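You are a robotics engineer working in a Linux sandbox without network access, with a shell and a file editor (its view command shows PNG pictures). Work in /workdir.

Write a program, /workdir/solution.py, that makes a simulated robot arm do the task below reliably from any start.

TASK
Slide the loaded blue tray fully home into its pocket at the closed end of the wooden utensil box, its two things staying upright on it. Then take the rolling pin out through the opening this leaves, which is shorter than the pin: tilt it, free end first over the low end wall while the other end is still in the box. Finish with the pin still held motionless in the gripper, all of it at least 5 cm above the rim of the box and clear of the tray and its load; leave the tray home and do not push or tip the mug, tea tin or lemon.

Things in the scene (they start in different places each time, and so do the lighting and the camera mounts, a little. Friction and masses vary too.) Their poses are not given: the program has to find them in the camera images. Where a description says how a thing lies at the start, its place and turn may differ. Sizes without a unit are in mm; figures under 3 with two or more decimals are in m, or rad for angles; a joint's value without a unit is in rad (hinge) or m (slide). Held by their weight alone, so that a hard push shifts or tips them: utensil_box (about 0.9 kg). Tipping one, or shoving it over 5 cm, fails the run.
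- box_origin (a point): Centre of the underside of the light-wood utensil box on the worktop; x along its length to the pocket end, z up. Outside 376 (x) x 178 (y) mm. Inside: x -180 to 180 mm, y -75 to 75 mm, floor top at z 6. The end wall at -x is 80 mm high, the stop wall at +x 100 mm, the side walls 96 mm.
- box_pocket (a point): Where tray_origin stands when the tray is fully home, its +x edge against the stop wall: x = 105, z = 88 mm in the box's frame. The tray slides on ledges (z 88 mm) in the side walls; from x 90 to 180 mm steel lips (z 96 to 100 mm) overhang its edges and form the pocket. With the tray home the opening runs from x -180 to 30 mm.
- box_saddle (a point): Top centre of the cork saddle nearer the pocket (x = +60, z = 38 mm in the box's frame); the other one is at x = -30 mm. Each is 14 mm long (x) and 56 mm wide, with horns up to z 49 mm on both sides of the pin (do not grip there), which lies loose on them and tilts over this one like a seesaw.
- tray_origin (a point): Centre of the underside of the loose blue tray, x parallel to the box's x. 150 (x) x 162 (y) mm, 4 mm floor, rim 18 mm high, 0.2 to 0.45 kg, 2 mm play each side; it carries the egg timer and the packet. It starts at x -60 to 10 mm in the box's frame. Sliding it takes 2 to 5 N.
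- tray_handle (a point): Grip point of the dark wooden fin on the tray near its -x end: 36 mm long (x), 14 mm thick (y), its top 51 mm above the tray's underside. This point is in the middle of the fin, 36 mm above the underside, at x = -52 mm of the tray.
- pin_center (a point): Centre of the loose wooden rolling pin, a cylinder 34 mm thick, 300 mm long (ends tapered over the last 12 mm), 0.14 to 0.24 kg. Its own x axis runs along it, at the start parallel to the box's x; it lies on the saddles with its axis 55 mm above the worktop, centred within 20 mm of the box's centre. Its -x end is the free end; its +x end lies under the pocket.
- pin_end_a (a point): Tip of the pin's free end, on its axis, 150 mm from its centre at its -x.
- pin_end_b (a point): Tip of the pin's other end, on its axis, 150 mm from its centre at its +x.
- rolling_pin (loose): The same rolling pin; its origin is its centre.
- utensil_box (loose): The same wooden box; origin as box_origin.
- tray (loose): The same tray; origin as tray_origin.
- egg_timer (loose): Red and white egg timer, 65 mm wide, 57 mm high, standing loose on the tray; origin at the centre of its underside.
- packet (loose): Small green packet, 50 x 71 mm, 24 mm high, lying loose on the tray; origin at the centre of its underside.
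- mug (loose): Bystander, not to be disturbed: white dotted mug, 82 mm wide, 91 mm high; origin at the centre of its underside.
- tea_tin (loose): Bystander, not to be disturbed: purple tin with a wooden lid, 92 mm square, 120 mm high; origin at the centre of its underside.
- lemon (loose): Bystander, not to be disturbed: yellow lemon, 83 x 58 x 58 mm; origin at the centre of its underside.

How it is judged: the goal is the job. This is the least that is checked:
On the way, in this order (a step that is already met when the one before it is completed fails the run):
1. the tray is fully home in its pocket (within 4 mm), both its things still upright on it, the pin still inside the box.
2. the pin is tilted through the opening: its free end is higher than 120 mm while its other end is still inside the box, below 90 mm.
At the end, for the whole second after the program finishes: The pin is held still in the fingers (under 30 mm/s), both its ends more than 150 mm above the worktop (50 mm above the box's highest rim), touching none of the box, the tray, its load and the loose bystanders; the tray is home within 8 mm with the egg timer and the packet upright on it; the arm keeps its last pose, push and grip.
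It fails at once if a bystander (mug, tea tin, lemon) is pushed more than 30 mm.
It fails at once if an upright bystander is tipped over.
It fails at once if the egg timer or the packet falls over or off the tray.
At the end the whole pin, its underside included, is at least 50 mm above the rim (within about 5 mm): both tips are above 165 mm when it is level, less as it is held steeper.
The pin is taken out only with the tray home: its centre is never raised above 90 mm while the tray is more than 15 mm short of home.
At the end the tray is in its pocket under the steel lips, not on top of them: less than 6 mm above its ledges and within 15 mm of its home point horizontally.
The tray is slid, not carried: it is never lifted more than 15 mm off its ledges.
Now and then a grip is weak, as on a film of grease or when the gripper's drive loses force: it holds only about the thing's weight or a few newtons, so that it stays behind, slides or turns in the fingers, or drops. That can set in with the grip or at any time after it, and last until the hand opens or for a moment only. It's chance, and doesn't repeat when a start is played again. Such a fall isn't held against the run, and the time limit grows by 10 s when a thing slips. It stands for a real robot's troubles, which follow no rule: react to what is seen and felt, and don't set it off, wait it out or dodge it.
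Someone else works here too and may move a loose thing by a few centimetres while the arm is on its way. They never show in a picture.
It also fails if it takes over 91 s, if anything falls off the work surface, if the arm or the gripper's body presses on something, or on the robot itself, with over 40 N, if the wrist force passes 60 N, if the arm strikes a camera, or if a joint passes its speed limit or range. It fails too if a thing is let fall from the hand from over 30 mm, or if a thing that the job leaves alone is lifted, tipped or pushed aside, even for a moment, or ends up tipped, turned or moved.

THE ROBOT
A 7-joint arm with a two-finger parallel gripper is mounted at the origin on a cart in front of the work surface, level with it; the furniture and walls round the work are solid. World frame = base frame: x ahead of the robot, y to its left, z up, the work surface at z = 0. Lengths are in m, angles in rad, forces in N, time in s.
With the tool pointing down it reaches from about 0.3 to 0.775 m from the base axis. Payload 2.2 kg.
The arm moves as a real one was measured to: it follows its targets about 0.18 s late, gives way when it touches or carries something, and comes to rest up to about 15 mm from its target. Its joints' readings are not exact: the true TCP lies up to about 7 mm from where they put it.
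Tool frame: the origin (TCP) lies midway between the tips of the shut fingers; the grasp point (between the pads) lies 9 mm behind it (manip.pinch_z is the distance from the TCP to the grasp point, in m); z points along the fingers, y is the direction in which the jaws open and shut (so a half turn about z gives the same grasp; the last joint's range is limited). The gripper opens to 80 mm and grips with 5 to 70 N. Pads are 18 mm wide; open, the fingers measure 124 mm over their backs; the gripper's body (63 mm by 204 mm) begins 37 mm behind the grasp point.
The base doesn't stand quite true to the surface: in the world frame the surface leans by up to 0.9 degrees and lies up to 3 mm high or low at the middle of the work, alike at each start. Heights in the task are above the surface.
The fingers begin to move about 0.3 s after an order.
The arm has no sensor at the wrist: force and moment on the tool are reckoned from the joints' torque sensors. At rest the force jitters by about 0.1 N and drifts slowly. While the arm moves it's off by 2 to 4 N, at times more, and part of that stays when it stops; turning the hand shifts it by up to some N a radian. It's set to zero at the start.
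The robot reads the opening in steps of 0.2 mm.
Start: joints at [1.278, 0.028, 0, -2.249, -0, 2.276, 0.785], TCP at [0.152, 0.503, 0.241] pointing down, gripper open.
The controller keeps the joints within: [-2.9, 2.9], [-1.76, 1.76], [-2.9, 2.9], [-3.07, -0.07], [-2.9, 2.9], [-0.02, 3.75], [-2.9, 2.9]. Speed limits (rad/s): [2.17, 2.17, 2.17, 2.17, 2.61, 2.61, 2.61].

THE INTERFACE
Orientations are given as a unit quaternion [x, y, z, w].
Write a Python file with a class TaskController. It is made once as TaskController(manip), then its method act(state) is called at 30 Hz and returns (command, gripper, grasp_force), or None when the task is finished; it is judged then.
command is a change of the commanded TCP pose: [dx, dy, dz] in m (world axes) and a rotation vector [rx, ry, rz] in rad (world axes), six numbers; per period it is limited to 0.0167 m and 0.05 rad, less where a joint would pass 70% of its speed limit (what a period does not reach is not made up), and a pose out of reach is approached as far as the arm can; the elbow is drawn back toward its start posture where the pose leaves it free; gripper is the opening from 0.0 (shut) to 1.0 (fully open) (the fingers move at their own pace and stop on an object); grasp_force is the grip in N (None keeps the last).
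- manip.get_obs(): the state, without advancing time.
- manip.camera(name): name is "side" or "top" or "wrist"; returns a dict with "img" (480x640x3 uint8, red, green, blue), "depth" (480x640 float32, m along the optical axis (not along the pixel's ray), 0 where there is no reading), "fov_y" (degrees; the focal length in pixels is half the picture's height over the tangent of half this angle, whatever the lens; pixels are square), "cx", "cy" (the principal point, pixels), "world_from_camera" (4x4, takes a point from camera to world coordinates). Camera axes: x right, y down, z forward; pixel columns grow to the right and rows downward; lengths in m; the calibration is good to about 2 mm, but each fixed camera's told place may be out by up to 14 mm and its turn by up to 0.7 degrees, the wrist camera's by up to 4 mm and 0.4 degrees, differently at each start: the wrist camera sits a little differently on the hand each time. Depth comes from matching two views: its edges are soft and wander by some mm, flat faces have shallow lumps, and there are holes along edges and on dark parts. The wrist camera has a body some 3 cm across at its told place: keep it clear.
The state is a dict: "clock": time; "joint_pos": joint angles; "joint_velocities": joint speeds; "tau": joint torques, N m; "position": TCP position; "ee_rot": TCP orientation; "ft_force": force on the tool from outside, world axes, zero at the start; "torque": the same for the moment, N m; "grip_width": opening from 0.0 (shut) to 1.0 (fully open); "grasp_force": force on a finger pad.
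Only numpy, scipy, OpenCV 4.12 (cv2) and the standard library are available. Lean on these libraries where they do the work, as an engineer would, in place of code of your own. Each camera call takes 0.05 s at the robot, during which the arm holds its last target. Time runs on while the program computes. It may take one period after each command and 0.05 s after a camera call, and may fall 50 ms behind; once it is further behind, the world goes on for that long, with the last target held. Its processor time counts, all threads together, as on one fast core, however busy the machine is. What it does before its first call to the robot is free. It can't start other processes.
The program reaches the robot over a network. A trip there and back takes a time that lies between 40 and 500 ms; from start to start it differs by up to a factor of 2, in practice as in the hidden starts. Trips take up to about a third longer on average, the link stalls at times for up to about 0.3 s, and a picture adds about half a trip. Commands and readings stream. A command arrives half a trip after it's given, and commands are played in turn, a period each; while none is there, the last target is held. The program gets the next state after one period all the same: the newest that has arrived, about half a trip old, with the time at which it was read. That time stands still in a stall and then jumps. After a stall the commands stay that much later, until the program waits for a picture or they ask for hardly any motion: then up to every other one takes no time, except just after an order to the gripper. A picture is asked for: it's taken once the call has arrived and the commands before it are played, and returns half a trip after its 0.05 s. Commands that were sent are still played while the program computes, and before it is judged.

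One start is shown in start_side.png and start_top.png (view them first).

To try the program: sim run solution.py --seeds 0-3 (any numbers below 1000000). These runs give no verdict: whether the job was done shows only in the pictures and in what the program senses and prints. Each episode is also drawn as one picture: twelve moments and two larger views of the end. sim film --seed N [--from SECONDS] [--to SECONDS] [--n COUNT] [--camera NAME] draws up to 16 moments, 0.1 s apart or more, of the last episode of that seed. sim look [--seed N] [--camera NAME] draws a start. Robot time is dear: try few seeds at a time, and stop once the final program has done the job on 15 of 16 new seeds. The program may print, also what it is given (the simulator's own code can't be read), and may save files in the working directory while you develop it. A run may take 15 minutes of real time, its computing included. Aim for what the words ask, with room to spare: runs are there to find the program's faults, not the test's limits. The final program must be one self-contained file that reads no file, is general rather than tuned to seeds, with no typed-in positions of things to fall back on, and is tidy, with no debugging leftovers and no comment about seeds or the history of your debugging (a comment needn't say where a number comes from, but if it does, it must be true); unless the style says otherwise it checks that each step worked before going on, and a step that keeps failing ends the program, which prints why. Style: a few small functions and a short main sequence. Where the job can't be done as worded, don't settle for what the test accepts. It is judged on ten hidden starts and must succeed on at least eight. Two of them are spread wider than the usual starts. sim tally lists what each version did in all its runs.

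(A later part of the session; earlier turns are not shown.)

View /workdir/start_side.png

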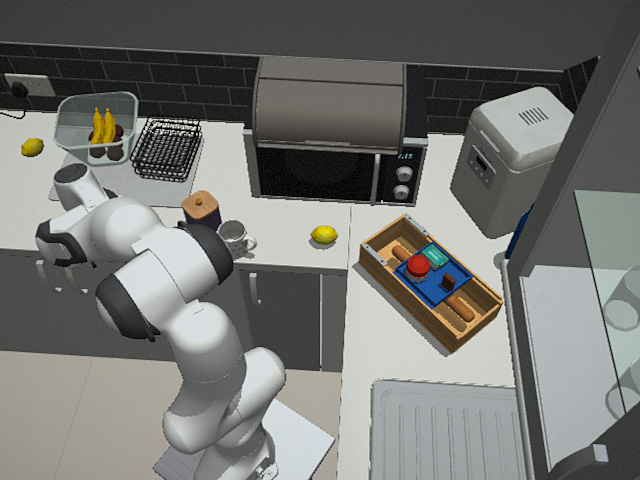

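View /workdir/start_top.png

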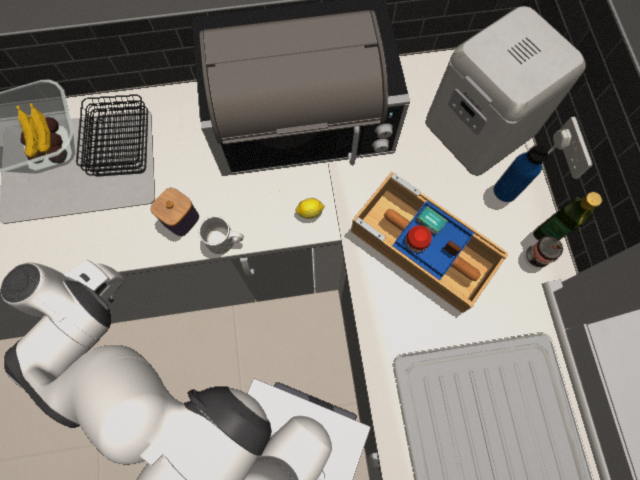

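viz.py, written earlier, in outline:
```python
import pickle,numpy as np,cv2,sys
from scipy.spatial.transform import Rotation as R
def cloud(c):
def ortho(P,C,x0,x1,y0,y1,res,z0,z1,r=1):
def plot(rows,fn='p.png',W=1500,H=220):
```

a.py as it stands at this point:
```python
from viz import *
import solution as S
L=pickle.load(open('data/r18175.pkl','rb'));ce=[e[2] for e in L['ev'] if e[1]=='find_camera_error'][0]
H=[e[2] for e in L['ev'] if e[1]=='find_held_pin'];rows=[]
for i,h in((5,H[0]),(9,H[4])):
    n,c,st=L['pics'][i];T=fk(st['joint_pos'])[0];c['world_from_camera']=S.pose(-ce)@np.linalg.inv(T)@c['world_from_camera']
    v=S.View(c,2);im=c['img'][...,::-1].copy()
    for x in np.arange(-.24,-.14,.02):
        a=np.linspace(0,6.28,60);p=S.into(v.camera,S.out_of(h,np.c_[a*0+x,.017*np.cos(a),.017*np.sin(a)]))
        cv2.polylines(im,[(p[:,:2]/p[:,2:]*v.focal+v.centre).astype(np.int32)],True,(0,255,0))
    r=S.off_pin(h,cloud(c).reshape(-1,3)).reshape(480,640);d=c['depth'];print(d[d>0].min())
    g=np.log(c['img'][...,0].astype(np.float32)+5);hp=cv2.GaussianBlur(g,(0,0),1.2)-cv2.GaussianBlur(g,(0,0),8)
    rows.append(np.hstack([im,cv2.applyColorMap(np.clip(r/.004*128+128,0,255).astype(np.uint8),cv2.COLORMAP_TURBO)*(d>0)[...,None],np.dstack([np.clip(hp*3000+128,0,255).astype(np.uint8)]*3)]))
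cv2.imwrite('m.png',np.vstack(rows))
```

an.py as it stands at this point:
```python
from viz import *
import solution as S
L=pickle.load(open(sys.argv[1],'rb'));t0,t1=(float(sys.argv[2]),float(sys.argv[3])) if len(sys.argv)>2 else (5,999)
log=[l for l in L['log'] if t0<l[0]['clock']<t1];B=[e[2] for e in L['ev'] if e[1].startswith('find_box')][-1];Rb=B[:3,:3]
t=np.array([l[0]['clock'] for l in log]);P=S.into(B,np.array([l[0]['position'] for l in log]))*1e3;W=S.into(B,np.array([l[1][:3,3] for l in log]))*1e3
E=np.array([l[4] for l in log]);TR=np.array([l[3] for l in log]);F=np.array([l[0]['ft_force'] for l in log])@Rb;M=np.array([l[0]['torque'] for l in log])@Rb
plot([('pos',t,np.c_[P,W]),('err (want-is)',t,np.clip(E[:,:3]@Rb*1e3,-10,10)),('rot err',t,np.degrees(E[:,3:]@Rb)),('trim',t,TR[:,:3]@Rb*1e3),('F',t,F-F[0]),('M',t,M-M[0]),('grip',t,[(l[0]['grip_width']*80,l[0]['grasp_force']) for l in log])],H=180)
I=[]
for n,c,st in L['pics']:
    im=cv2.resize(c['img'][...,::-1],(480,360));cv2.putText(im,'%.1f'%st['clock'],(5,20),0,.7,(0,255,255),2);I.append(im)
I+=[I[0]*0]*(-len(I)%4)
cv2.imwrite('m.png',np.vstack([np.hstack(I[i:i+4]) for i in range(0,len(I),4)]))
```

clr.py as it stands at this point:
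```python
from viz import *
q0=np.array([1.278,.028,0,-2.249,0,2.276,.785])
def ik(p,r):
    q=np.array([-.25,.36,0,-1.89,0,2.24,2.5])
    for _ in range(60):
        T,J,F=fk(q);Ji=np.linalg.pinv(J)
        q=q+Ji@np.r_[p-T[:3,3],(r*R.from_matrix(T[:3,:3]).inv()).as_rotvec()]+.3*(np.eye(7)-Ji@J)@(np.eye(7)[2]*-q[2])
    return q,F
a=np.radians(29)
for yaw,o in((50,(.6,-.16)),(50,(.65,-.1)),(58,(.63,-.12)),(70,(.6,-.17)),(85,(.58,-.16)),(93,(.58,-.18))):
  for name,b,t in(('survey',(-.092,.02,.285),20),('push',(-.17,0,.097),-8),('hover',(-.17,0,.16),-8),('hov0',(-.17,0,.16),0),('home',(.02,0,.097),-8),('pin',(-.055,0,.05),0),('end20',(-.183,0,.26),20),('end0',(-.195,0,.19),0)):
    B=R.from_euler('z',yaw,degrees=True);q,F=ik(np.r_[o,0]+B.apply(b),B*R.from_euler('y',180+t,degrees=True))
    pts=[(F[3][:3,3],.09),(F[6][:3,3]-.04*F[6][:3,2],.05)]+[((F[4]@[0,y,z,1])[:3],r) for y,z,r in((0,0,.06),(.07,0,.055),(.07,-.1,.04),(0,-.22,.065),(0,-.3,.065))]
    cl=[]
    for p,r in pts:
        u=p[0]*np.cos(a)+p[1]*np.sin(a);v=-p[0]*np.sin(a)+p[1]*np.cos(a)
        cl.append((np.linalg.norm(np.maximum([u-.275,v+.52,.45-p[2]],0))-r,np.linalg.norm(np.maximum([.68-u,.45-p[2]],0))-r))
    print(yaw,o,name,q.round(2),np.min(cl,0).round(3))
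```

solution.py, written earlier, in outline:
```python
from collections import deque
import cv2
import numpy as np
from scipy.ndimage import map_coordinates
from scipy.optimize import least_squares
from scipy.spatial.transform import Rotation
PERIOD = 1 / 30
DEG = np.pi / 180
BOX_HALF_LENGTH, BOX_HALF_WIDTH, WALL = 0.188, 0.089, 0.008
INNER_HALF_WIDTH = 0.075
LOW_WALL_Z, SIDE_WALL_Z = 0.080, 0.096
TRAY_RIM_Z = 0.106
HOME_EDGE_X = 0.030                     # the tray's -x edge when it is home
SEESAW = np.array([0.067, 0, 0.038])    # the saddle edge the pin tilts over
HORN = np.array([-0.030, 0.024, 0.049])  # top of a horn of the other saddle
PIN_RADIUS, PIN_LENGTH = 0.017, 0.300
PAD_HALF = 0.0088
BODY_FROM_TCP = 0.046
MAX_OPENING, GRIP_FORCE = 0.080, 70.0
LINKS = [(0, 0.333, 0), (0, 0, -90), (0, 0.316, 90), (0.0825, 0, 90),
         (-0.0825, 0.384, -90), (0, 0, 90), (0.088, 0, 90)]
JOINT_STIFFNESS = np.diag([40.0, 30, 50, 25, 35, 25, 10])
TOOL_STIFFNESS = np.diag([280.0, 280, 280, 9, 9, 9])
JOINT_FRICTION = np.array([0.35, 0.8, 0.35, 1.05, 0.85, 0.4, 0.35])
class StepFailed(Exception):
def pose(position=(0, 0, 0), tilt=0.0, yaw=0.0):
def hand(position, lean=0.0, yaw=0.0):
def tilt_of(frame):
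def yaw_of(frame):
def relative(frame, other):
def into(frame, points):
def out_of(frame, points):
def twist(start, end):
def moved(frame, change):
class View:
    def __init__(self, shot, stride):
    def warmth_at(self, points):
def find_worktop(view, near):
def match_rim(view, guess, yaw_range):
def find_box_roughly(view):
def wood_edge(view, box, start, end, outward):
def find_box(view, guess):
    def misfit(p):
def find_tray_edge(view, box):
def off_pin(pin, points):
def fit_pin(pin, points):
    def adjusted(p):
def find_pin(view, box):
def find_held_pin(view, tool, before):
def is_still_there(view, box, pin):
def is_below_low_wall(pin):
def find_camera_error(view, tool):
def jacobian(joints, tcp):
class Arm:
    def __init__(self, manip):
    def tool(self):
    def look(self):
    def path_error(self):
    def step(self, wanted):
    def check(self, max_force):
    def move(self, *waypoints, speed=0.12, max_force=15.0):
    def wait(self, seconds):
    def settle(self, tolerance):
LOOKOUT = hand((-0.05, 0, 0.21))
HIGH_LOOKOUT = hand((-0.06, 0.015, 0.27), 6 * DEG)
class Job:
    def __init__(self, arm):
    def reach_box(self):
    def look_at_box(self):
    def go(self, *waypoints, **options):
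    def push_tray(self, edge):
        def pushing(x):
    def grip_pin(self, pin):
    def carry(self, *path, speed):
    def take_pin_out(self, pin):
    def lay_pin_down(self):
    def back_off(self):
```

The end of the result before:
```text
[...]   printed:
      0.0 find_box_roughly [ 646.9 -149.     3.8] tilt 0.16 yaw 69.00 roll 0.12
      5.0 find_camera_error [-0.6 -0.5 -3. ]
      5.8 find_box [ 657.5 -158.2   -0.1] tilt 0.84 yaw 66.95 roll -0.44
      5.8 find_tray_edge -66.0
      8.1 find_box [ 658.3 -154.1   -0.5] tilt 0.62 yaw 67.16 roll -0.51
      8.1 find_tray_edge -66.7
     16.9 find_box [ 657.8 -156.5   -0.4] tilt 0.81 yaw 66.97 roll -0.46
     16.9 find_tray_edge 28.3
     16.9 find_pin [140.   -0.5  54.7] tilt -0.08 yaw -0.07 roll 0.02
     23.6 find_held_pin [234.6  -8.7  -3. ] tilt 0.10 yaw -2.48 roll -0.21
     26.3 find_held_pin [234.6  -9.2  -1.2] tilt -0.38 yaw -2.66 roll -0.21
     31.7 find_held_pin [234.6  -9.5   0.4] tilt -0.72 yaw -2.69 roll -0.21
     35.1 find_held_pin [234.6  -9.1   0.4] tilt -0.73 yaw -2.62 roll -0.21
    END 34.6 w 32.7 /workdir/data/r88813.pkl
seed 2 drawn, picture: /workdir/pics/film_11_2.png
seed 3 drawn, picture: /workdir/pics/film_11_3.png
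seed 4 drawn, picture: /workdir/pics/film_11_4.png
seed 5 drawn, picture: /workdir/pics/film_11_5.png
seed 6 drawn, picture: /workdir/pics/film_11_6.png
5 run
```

```bash
cd /workdir; cat >> viz.py <<'E'
def load(n):
    import solution as S
    L=pickle.load(open(n if '/' in str(n) else f'data/r{n}.pkl','rb'));ce=[e[2] for e in L['ev'] if e[1]=='find_camera_error'][0];V=[]
    for nm,c,st in L['pics']:
        T=fk(st['joint_pos'])[0];c=dict(c)
        if nm=='wrist':c['world_from_camera']=S.pose(-T[:3,:3]@ce)@c['world_from_camera']
        V.append(dict(n=nm,c=c,T=T,t=st['clock'],ev={e[1]:e[2] for e in L['ev'] if abs(e[0]-st['clock'])<.05}))
    return L,V
def rect(v,B,z,x0,x1,y0,y1,res):
    import solution as S
    X,Y=np.meshgrid(np.arange(x0,x1,res),np.arange(y1,y0,-res));p=S.into(v.camera,S.out_of(B,np.dstack([X,Y,X*0+z])))
    return cv2.remap(v.image[...,::-1].copy(),(p[...,:2]/p[...,2:]*v.focal+v.centre).astype(np.float32),None,cv2.INTER_LINEAR)
E
cat > a.py <<'E'
from viz import *
import solution as S
np.set_printoptions(suppress=True,precision=1);rows=[];pl=[]
for n in (77305,18175,7083,73205,6873,42957,88813):
    L,V=load(n);W=[w for w in V if 'find_tray_edge' in w['ev']];h=[w for w in W if w['ev']['find_tray_edge']>0][0];ims=[]
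    for w in (W[0],h):
        v=S.View(w['c'],2);B=w['ev']['find_box'];P=S.into(B,v.points);e=w['ev']['find_tray_edge']
        l,r=(np.median(S.wood_edge(v,B,(-.188,s*.089,.096),(.08,s*.089,.096),(0,s,0))[:,1]) for s in(1,-1))
        fl=np.median(P[(abs(P[:,1])<.06)&(abs(P[:,0])<.17)&(P[:,2]<.012),2]);tf=np.median(P[v.blue&(abs(P[:,1])<.06)&(P[:,0]>e+.015)&(P[:,0]<e+.05),2])
        lw=np.median(P[(abs(P[:,1])<.06)&(P[:,0]<-.172)&(P[:,0]>-.187)&(abs(P[:,2]-.045)<.02),0])
        print(n,'edge,width,floor,trayfloor,lowwall,bluemax',np.array([e,l-r,fl,tf,lw,np.percentile(P[v.blue&(abs(P[:,1])<.06),0],99.7)-e])*1e3)
        im=rect(v,B,.1,-.2,.14,-.1,.1,.0005)
        for x in(.03,.09):cv2.line(im,(int((x+.2)/.0005),0),(int((x+.2)/.0005),400),(0,255,0))
        ims.append(im)
    rows.append(np.hstack(ims))
    log=[l for l in L['log'] if h['t']-9<l[0]['clock']<h['t']-1.5];t=np.array([l[0]['clock'] for l in log]);B=W[W.index(h)-1]['ev']['find_box'] if 0 else [w for w in W if w['t']<h['t']][-1]['ev']['find_box']
    F=np.array([l[0]['ft_force'] for l in log])@B[:3,0];f=lambda p:np.clip(S.into(B,np.array(p))[:,0]*1e3+8.8-30,-10,20)
    pl.append((str(n),t,np.c_[f([l[0]['position'] for l in log]),F-F[:10].mean(),f([l[2][:3,3] for l in log])]))
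cv2.imwrite('m.png',np.vstack(rows[:3]));plot(pl,H=170)
L,V=load(73205);cv2.imwrite('m2.png',np.hstack([V[i]['c']['img'][...,::-1] for i in(3,7,8)]))
E
python3 a.py
```

View /workdir/m.png

View /workdir/p.png

View /workdir/m2.png

```text
77305 edge,width,floor,trayfloor,lowwall,bluemax [ -78.8  175.3    6.3   91.5 -181.6  130.5]
77305 edge,width,floor,trayfloor,lowwall,bluemax [  27.3  175.3    6.    91.5 -181.8   45.7]
18175 edge,width,floor,trayfloor,lowwall,bluemax [-112.6  177.5    6.    92.1 -181.   148.3]
18175 edge,width,floor,trayfloor,lowwall,bluemax [  29.6  177.5    6.1   92.2 -181.    43. ]
7083 edge,width,floor,trayfloor,lowwall,bluemax [ -93.2  176.5    6.3   91.8 -181.6  148.3]
7083 edge,width,floor,trayfloor,lowwall,bluemax [  27.2  176.3    6.    91.8 -181.6   45.7]
73205 edge,width,floor,trayfloor,lowwall,bluemax [-129.   177.     6.1   92.  -181.1  148.9]
73205 edge,width,floor,trayfloor,lowwall,bluemax [  27.9  176.5    6.    91.9 -181.5   39.9]
6873 edge,width,floor,trayfloor,lowwall,bluemax [ -92.7  176.     6.5   91.8 -181.5  138.9]
6873 edge,width,floor,trayfloor,lowwall,bluemax [  27.5  176.     6.    91.7 -181.5   41.2]
42957 edge,width,floor,trayfloor,lowwall,bluemax [-132.   176.5    6.    92.  -181.1  149.1]
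42957 edge,width,floor,trayfloor,lowwall,bluemax [  28.8  176.5    6.    91.9 -181.2   39.1]
88813 edge,width,floor,trayfloor,lowwall,bluemax [ -66.   177.     6.1   91.9 -181.4   99.9]
88813 edge,width,floor,trayfloor,lowwall,bluemax [  28.3  176.5    6.1   91.9 -181.1   41.6]
```

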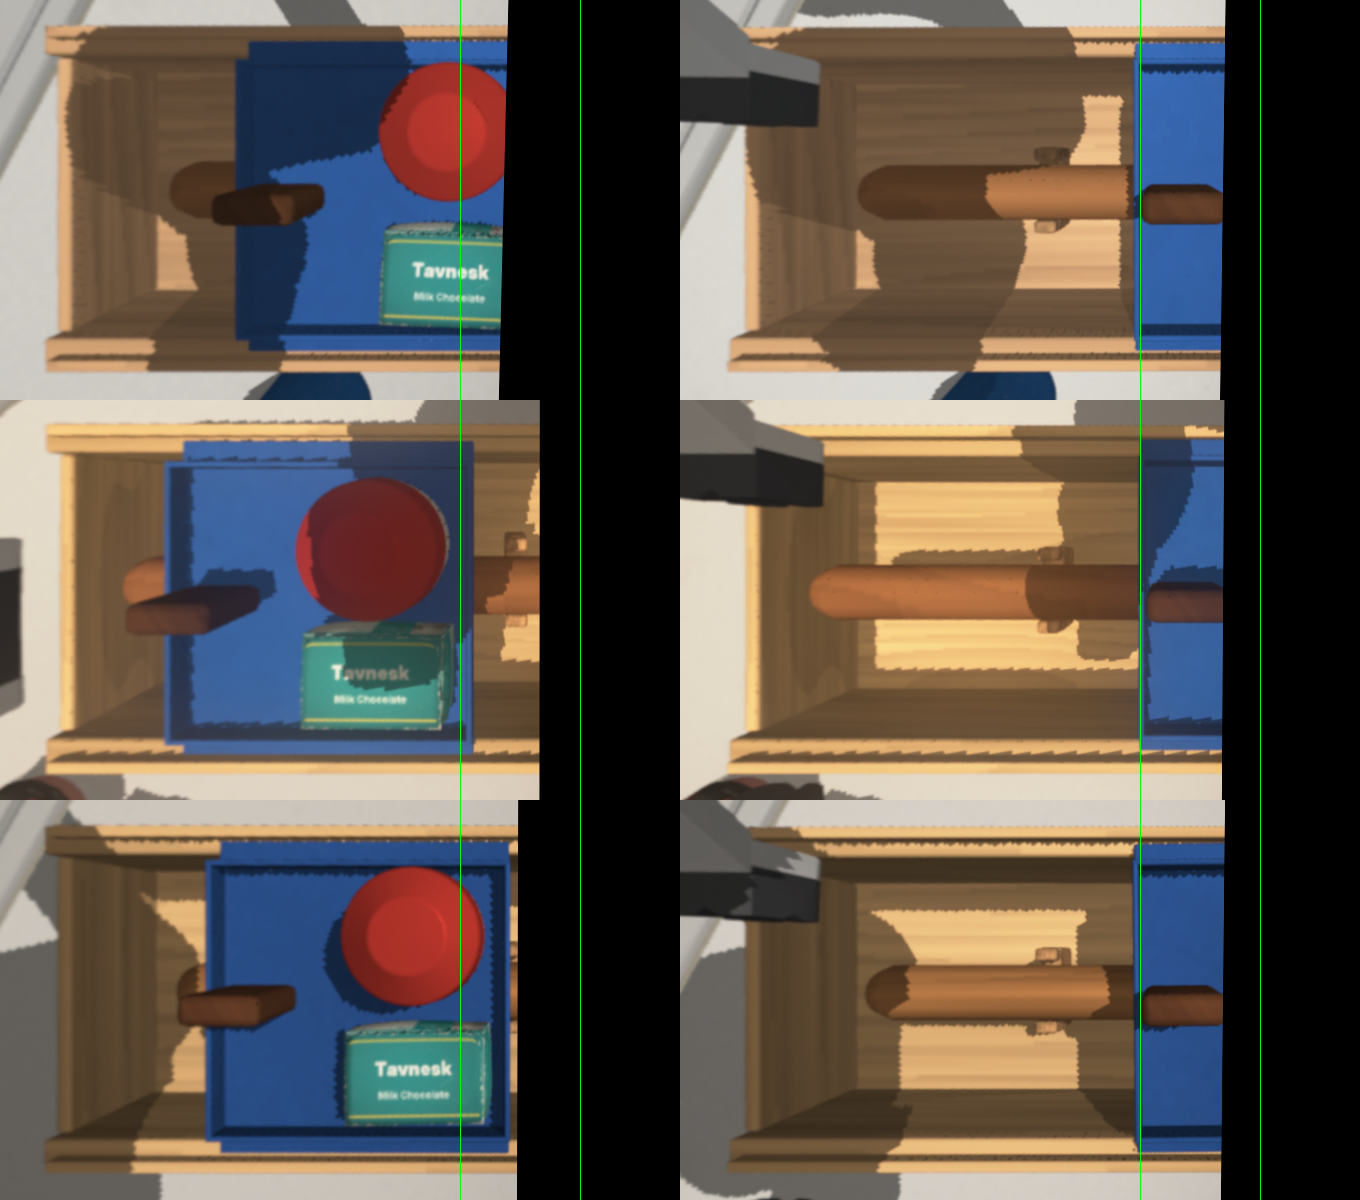

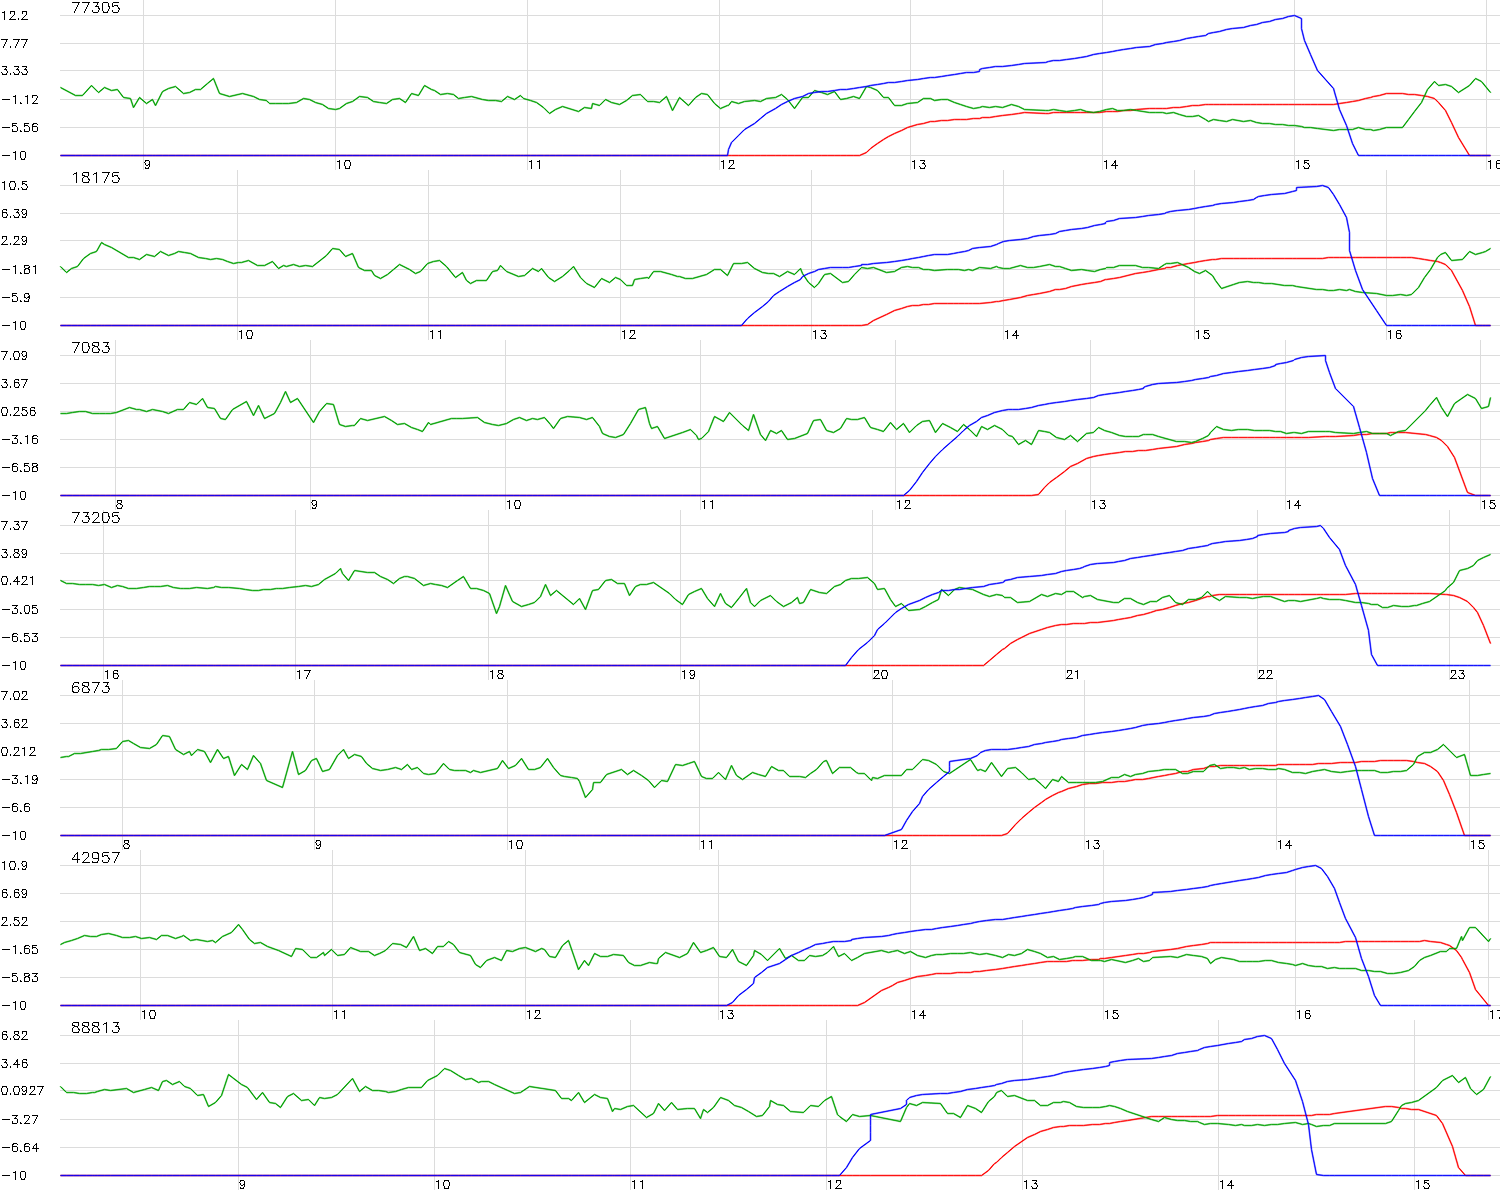

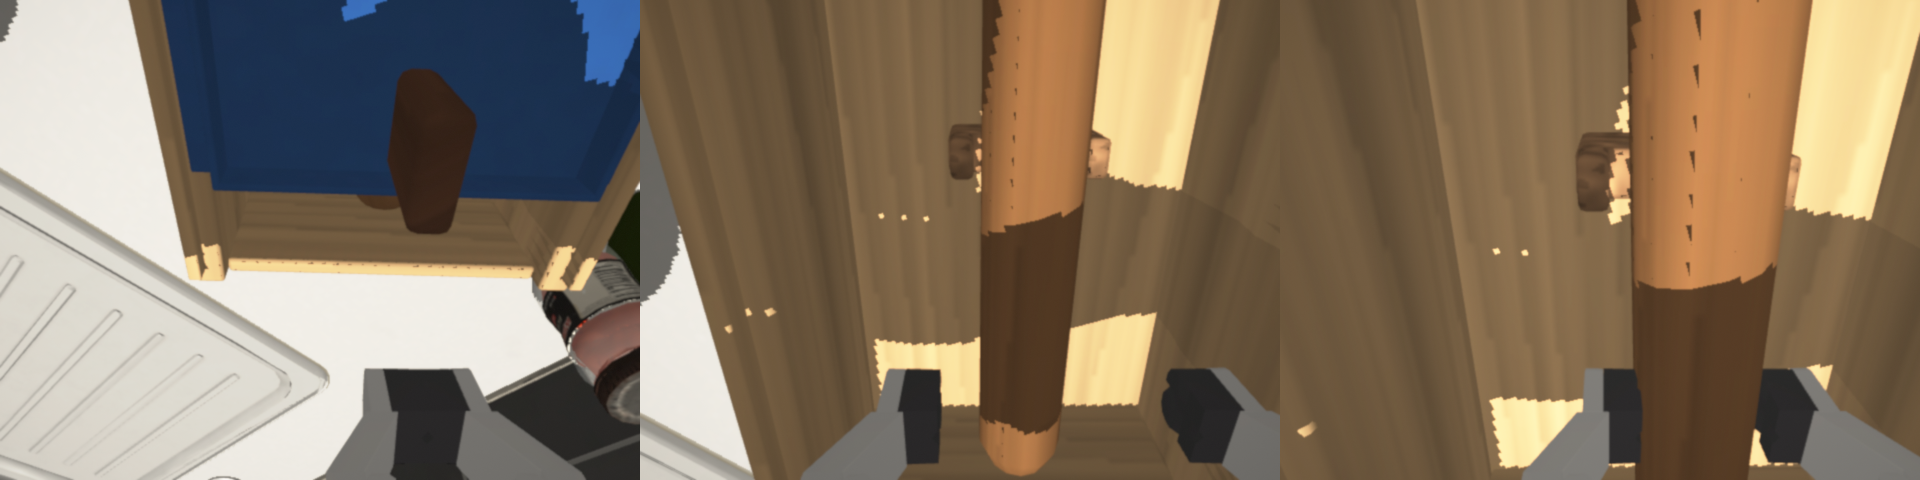

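```bash
cd /workdir; cat > judge.py <<'E'
from viz import *
import solution as S,glob,os
np.set_printoptions(suppress=True,precision=1,linewidth=200);ims=[]
for f in sorted(glob.glob('data/r*.pkl'),key=os.path.getmtime)[-int(sys.argv[1]):]:
    L,V=load(f);Bs=[e[2] for e in L['ev'] if e[1]=='find_box'];B=Bs[-1];B0=L['ev'][0][2]
    v=S.View(V[0]['c'],1);P=S.into(B0,v.points[v.smooth]);P=P[(P[:,1]<-.1)&(P[:,2]>.04)&(P[:,2]<.42)&(np.hypot(P[:,0],P[:,1])<.45)];P=S.out_of(Bs[0],P)
    cl=[];cab=[];a=np.radians(29)
    for l in L['log'][::5]:
        T,_,F=fk(l[0]['joint_pos']);q=S.into(T,P)-[0,0,-.092];cl.append((np.linalg.norm(np.maximum(abs(q)-[.032,.104,.046],0),axis=1).min()*1e3,l[0]['clock']))
        for p,r in [(F[3][:3,3],.09),(F[6][:3,3]-.04*F[6][:3,2],.05)]+[((F[4]@[0,y,z,1])[:3],r) for y,z,r in((0,0,.06),(.07,0,.055),(.07,-.1,.04),(0,-.22,.065),(0,-.3,.065))]+[((T@[0,y,-.1,1])[:3],.035) for y in(-.075,.075)]:
            u=p[0]*np.cos(a)+p[1]*np.sin(a);w=-p[0]*np.sin(a)+p[1]*np.cos(a)
            cab.append((1e3*(min(np.linalg.norm(np.maximum([u-.275,w+.52,.45-p[2]],0)),np.linalg.norm(np.maximum([.68-u,.45-p[2]],0)))-r),l[0]['clock']))
    H=[w for w in V if 'find_held_pin' in w['ev']];out=f'{f} boxmove {1e3*(B-Bs[0])[:2,3]} things {np.array(min(cl))} cab {np.array(min(cab))}'
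    if H:
        g=S.relative(B,H[0]['T']);p=g@H[0]['ev']['find_held_pin'];out+=f' grip {g[:3,3]*1e3} yaw {S.yaw_of(g)/S.DEG:.1f} pin y{p[1,3]*1e3:.1f} yaw {S.yaw_of(p)/S.DEG:.1f}'
        gaps=[];best=0
        for l in L['log']:
            if l[0]['clock']<H[0]['t']:continue
            h=([w for w in H if w['t']>=l[0]['clock']]+[H[-1]])[0]['ev']['find_held_pin'];p=S.relative(B,fk(l[0]['joint_pos'])[0]@h)
            e,s,w=S.into(p,np.array([[.03,0,.088],[.067,0,.038],[-.18,0,.08]]));az=(p@[-.3,0,0,1])[2]
            gaps.append((e[2]-.017 if e[0]<0 else 1,-s[2]-.017 if s[0]<-.01 else 1,np.hypot(max(-.3-w[0],0),max(abs(w[2])-.017,0))))
            if p[2,3]<.09:best=max(best,az)
        out+=f'\n     gaps tray/saddle/wall {np.min(gaps,0)*1e3} a_max {best*1e3:.0f} end b {p[:3,3]*1e3}'
    print(out)
    ims.append(np.vstack([V[-2]['c']['img'][100:350,320:640,::-1],V[-1]['c']['img'][140:390,290:610,::-1],cv2.resize(V[-3]['c']['img'][...,::-1],(320,240))]))
n=min(6,len(ims));ims+=[ims[0]*0]*(-len(ims)%n)
cv2.imwrite('m.png',np.vstack([np.hstack(ims[i:i+n]) for i in range(0,len(ims),n)]))
E
python3 judge.py 7
cat > a.py <<'E'
from viz import *
import solution as S
# what lead was needed (commanded - actual, delayed) against each joint's sliding state
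X=[];Y=[]
for n in (18175,7083,73205,6873,42957,88813):
    L,_=load(n);log=L['log'];s=np.zeros(7);Sx=[]
    for i,l in enumerate(log):
        J=S.jacobian(l[0]['joint_pos'],l[0]['position']);s=np.clip(s+np.clip(np.linalg.pinv(J)@S.twist(log[max(i-1,0)][1],l[1])/.002,-.3,.3),-1,1)
        Sx.append(J@np.linalg.solve(S.JOINT_STIFFNESS+J.T@S.TOOL_STIFFNESS@J,np.c_[np.diag(s),np.eye(7)[:,[1,3,5,6]]]))
        if i>170 and np.linalg.norm(J[:3]@l[0]['joint_velocities'])>.01:
            w=np.array([1,1,1,.15,.15,.15])*1e3;X.append(Sx[i-14]*w[:,None]);Y.append((S.twist(log[i-14][1],log[i-14][2])+l[4])*w)
X=np.array(X);Y=np.array(Y);x=np.linalg.lstsq(X.reshape(-1,11),Y.ravel(),rcond=None)[0];print(x.round(2),(X@x-Y).std(0).round(1),(X[...,:7]@S.JOINT_FRICTION-Y).std(0).round(1))
E
python3 a.py; cp m.png m2.png; python3 an.py data/r42957.pkl 18 36
```

View /workdir/m2.png

View /workdir/p.png

```text
data/r18175.pkl boxmove [0.1 1.2] things [74.3 30.3] cab [34.6 34.4] grip [-92.8  -2.7  49.6] yaw 0.1 pin y6.5 yaw 2.5
     gaps tray/saddle/wall [ 5.8 -3.9 12.1] a_max 208 end b [  7.1  -0.1 180.1]
data/r77305.pkl boxmove [35.9 36.3] things [20.6 11.8] cab [56.5 82. ]
data/r42957.pkl boxmove [0.  1.9] things [114.9   9.6] cab [35.2 34.1] grip [-81.   -1.1  50.7] yaw 0.0 pin y6.8 yaw 2.2
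     gaps tray/saddle/wall [ 3.8 -4.6 11.1] a_max 205 end b [  8.1  -3.1 191.5]
data/r73205.pkl boxmove [0.7 2.4] things [49.8 17. ] cab [34.3 40.7] grip [-86.9  -1.8  51.3] yaw -0.1 pin y6.3 yaw 2.3
     gaps tray/saddle/wall [ 5.8 -5.1 10.5] a_max 203 end b [ 11.2   0.5 192.6]
data/r6873.pkl boxmove [0.7 1.2] things [102.5   9.3] cab [-3.  41.9] grip [-77.8  -1.6  52.3] yaw 0.3 pin y7.1 yaw 2.2
     gaps tray/saddle/wall [ 4.8 -5.9 12.1] a_max 205 end b [  9.3  -2.5 192.4]
data/r7083.pkl boxmove [2.1 5.5] things [119.7  39.7] cab [35.  43.3] grip [-77.3  -1.2  52.1] yaw 0.2 pin y8.2 yaw 2.4
     gaps tray/saddle/wall [ 4.4 -5.9 12.3] a_max 204 end b [  9.5  -2.9 190.7]
data/r88813.pkl boxmove [0.3 1.8] things [94.4 29.4] cab [33.3 33.3] grip [-94.1  -1.8  50.6] yaw 0.1 pin y7.2 yaw 2.6
     gaps tray/saddle/wall [ 5.3 -5.4 10.3] a_max 207 end b [  9.4  -2.4 189.7]
[ 0.08  1.09  1.23  1.24  0.73  0.48  0.45 -0.23  0.01  0.01 -0.19] [2.  1.6 2.7 1.1 0.8 1. ] [2.6 1.8 2.8 1.2 0.7 1.4]
```

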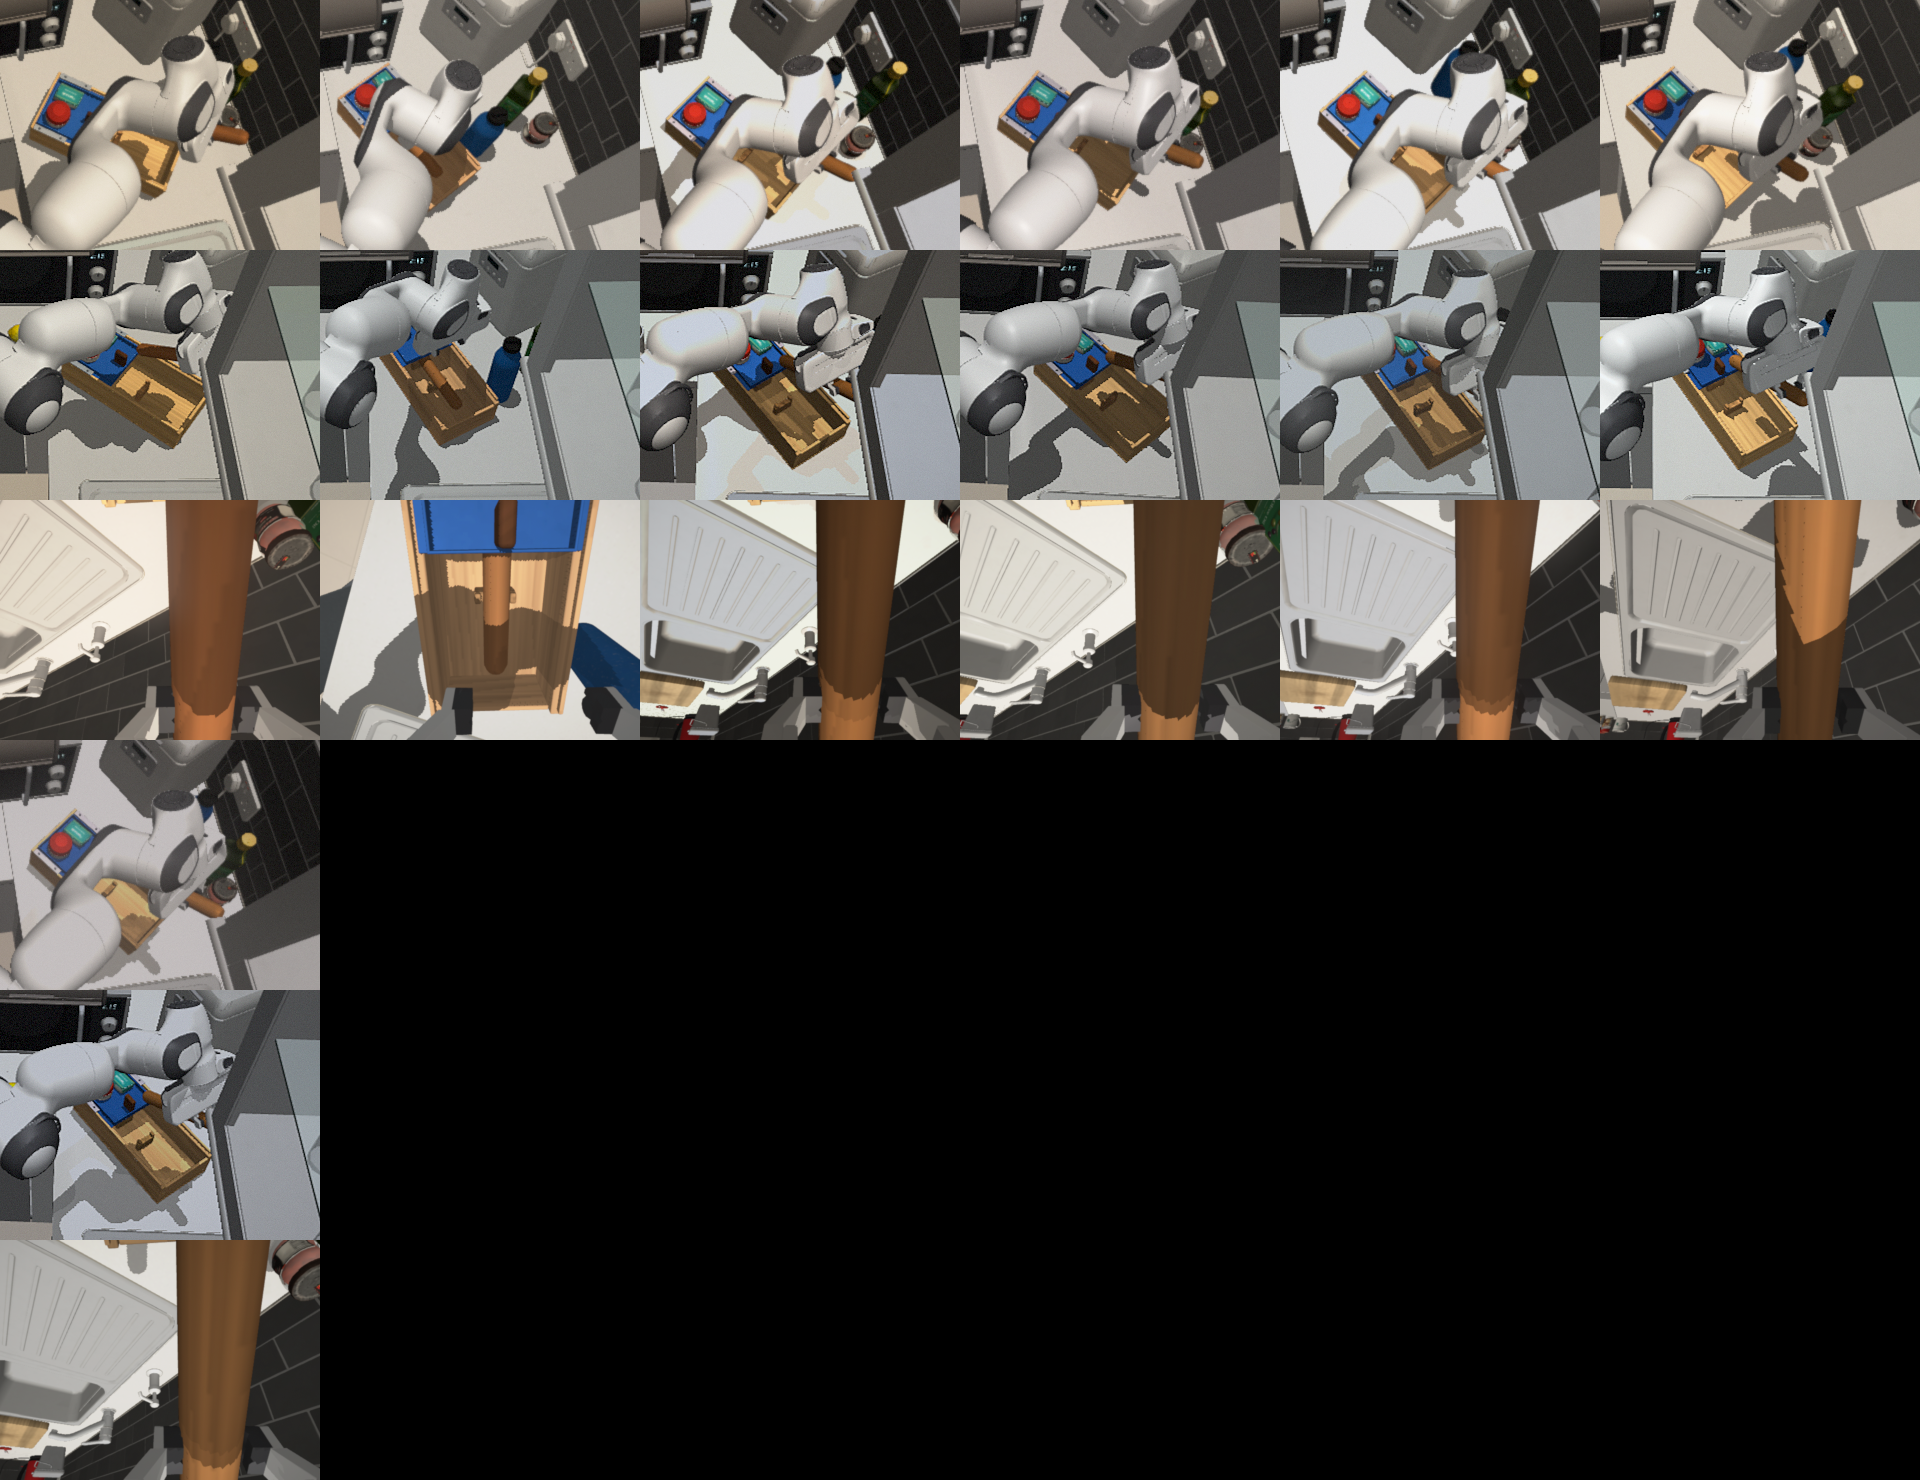

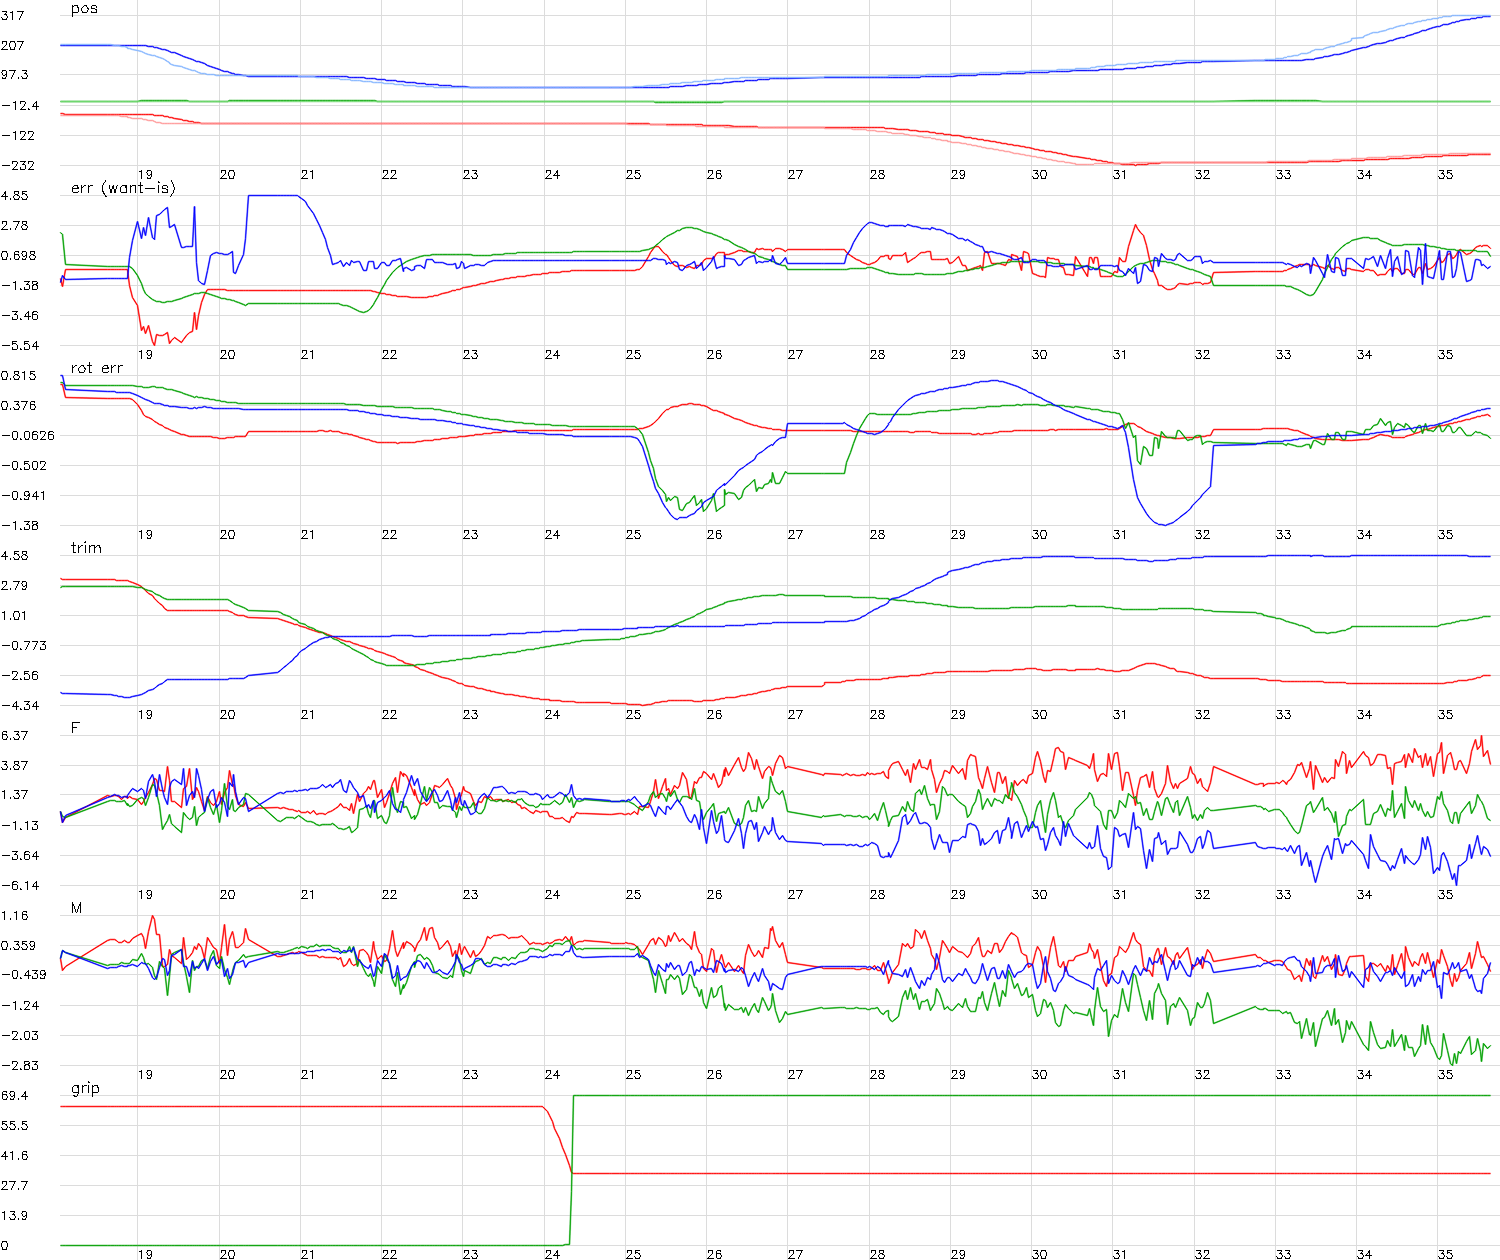

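```bash
cd /workdir; cat > clr.py <<'E'
from viz import *
import solution as S
np.set_printoptions(suppress=True,precision=2,linewidth=200)
def ik(G):
    q=np.array([-.25,.36,0,-1.89,0,2.24,-.6])
    for _ in range(40):
        T,J,F=fk(q);Ji=np.linalg.pinv(J);q=q+.7*Ji@S.twist(T,G)+.5*(np.eye(7)-Ji@J)@(np.eye(7)[2]*-q[2])
    return q,F,T
a=np.radians(29)
for g in(.25,.15):
 for tip,t,yw in(((0,0,.07),12,0),((0,0,.072),20,0),((0,0,.072),26,0),((0,0,.125),28,0),((0,0,.125),36,0),((.01,0,.195),32,0),((.01,0,.19),40,0),((.01,0,.19),48,0),((.01,0,.19),32,8),((.01,0,.19),32,-8),((.05,0,.195),32,0),((.04,0,.19),40,0),((.02,.03,.19),40,0),((.02,-.03,.19),40,0)):
  o_=[]
  for yaw,o in((50,(.65,-.21)),(59,(.66,-.187)),(75,(.63,-.2)),(92,(.69,-.2)),(55,(.68,-.1))):
    q,F,T=ik(S.pose((*o,0),yaw=yaw*S.DEG)@S.pose(tip,t*S.DEG,yw*S.DEG)@S.hand((-g,0,-.003),yaw=-.04))
    pts=[(F[3][:3,3],.09),(F[6][:3,3]-.04*F[6][:3,2],.05),(F[6][:3,3]+.05*F[6][:3,2],.05)]+[((F[4]@[0,y,z,1])[:3],r) for y,z,r in((0,0,.06),(0,-.22,.065),(0,-.3,.065))]+[((T@[0,y,-.1,1])[:3],.035) for y in(-.075,0,.075)]
    cl=[]
    for p,r in pts:
        u=p[0]*np.cos(a)+p[1]*np.sin(a);v=-p[0]*np.sin(a)+p[1]*np.cos(a)
        cl.append(min(np.linalg.norm(np.maximum([u-.275,v+.52,.45-p[2]],0))-r,np.linalg.norm(np.maximum([.68-u,.45-p[2]],0))-r))
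    o_.append('%4.0f(%d q4 %.1f)'%(min(cl)*1e3,np.argmin(cl),q[3]))
  print(g,tip,t,yw,*o_)
E
python3 clr.py
```

```text
0.25 (0, 0, 0.07) 12 0   29(1 q4 -1.9)   40(1 q4 -1.8)   40(1 q4 -1.6)   37(4 q4 -0.7)   77(3 q4 -1.9)
0.25 (0, 0, 0.072) 20 0   22(3 q4 -1.8)   23(3 q4 -1.7)   30(3 q4 -1.6)   37(4 q4 -1.0)   68(3 q4 -1.9)
0.25 (0, 0, 0.072) 26 0    6(3 q4 -1.8)   15(3 q4 -1.7)   13(3 q4 -1.6)   51(4 q4 -1.1)   78(3 q4 -1.8)
0.25 (0, 0, 0.125) 28 0  -15(3 q4 -1.8)   -3(3 q4 -1.7)  -26(3 q4 -1.6)   55(3 q4 -1.1)   80(3 q4 -1.8)
0.25 (0, 0, 0.125) 36 0   21(3 q4 -1.7)   38(3 q4 -1.6)    6(3 q4 -1.6)   64(3 q4 -1.2)  122(3 q4 -1.7)
0.25 (0.01, 0, 0.195) 32 0   16(3 q4 -1.6)   32(3 q4 -1.6)    3(3 q4 -1.6)   65(3 q4 -1.1)  111(7 q4 -1.6)
0.25 (0.01, 0, 0.19) 40 0   44(6 q4 -1.5)   54(6 q4 -1.5)   17(6 q4 -1.6)   80(6 q4 -1.2)   99(1 q4 -1.5)
0.25 (0.01, 0, 0.19) 48 0   72(6 q4 -1.4)   84(6 q4 -1.4)   40(6 q4 -1.6)   93(6 q4 -1.3)   54(1 q4 -1.4)
0.25 (0.01, 0, 0.19) 32 8    9(3 q4 -1.6)   29(3 q4 -1.5)    5(3 q4 -1.5)   77(3 q4 -1.0)  107(6 q4 -1.6)
0.25 (0.01, 0, 0.19) 32 -8   25(3 q4 -1.7)   37(3 q4 -1.6)    5(3 q4 -1.6)   54(3 q4 -1.2)  112(7 q4 -1.7)
0.25 (0.05, 0, 0.195) 32 0   50(3 q4 -1.6)   67(6 q4 -1.5)   32(6 q4 -1.6)   81(3 q4 -1.2)  107(1 q4 -1.6)
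0.25 (0.04, 0, 0.19) 40 0   72(6 q4 -1.5)   83(6 q4 -1.5)   41(6 q4 -1.6)   93(6 q4 -1.3)   72(1 q4 -1.4)
0.25 (0.02, 0.03, 0.19) 40 0   49(7 q4 -1.7)   68(6 q4 -1.6)   18(6 q4 -1.7)   58(6 q4 -1.4)  103(1 q4 -1.6)
0.25 (0.02, -0.03, 0.19) 40 0   49(6 q4 -1.4)   68(6 q4 -1.3)   42(6 q4 -1.4)   98(8 q4 -1.0)   77(1 q4 -1.3)
0.15 (0, 0, 0.07) 12 0   83(3 q4 -1.8)   92(3 q4 -1.7)   87(3 q4 -1.7)   66(4 q4 -1.2)  141(3 q4 -1.8)
0.15 (0, 0, 0.072) 20 0   76(3 q4 -1.8)   90(3 q4 -1.7)   80(3 q4 -1.7)   81(4 q4 -1.3)  150(3 q4 -1.8)
0.15 (0, 0, 0.072) 26 0   82(3 q4 -1.7)   99(3 q4 -1.7)   82(3 q4 -1.7)   94(4 q4 -1.4)  124(1 q4 -1.7)
0.15 (0, 0, 0.125) 28 0   63(3 q4 -1.7)   82(3 q4 -1.6)   57(3 q4 -1.7)   99(3 q4 -1.4)   97(1 q4 -1.7)
0.15 (0, 0, 0.125) 36 0   95(3 q4 -1.6)  114(3 q4 -1.6)   82(3 q4 -1.7)  111(3 q4 -1.4)   61(1 q4 -1.6)
0.15 (0.01, 0, 0.195) 32 0   88(3 q4 -1.6)  107(3 q4 -1.5)   74(3 q4 -1.7)  102(3 q4 -1.4)   67(1 q4 -1.5)
0.15 (0.01, 0, 0.19) 40 0  108(1 q4 -1.5)   92(1 q4 -1.5)  106(3 q4 -1.7)   96(1 q4 -1.4)   30(1 q4 -1.4)
0.15 (0.01, 0, 0.19) 48 0   70(1 q4 -1.4)   57(1 q4 -1.4)  106(1 q4 -1.7)   78(1 q4 -1.5)   -6(1 q4 -1.3)
0.15 (0.01, 0, 0.19) 32 8   83(3 q4 -1.6)  103(3 q4 -1.6)   70(3 q4 -1.7)  102(3 q4 -1.4)   68(1 q4 -1.5)
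0.15 (0.01, 0, 0.19) 32 -8   91(3 q4 -1.6)  110(3 q4 -1.6)   78(3 q4 -1.7)  104(3 q4 -1.4)   67(1 q4 -1.5)
0.15 (0.05, 0, 0.195) 32 0  109(1 q4 -1.5)   93(1 q4 -1.5)  111(3 q4 -1.7)   97(1 q4 -1.4)   31(1 q4 -1.4)
0.15 (0.04, 0, 0.19) 40 0   79(1 q4 -1.4)   66(1 q4 -1.4)  114(1 q4 -1.7)   83(1 q4 -1.5)    3(1 q4 -1.3)
0.15 (0.02, 0.03, 0.19) 40 0  109(1 q4 -1.6)   98(1 q4 -1.6)  113(3 q4 -1.8)  112(3 q4 -1.6)   34(1 q4 -1.5)
0.15 (0.02, -0.03, 0.19) 40 0   87(1 q4 -1.3)   68(1 q4 -1.3)  106(1 q4 -1.5)   65(1 q4 -1.3)    8(1 q4 -1.2)
```

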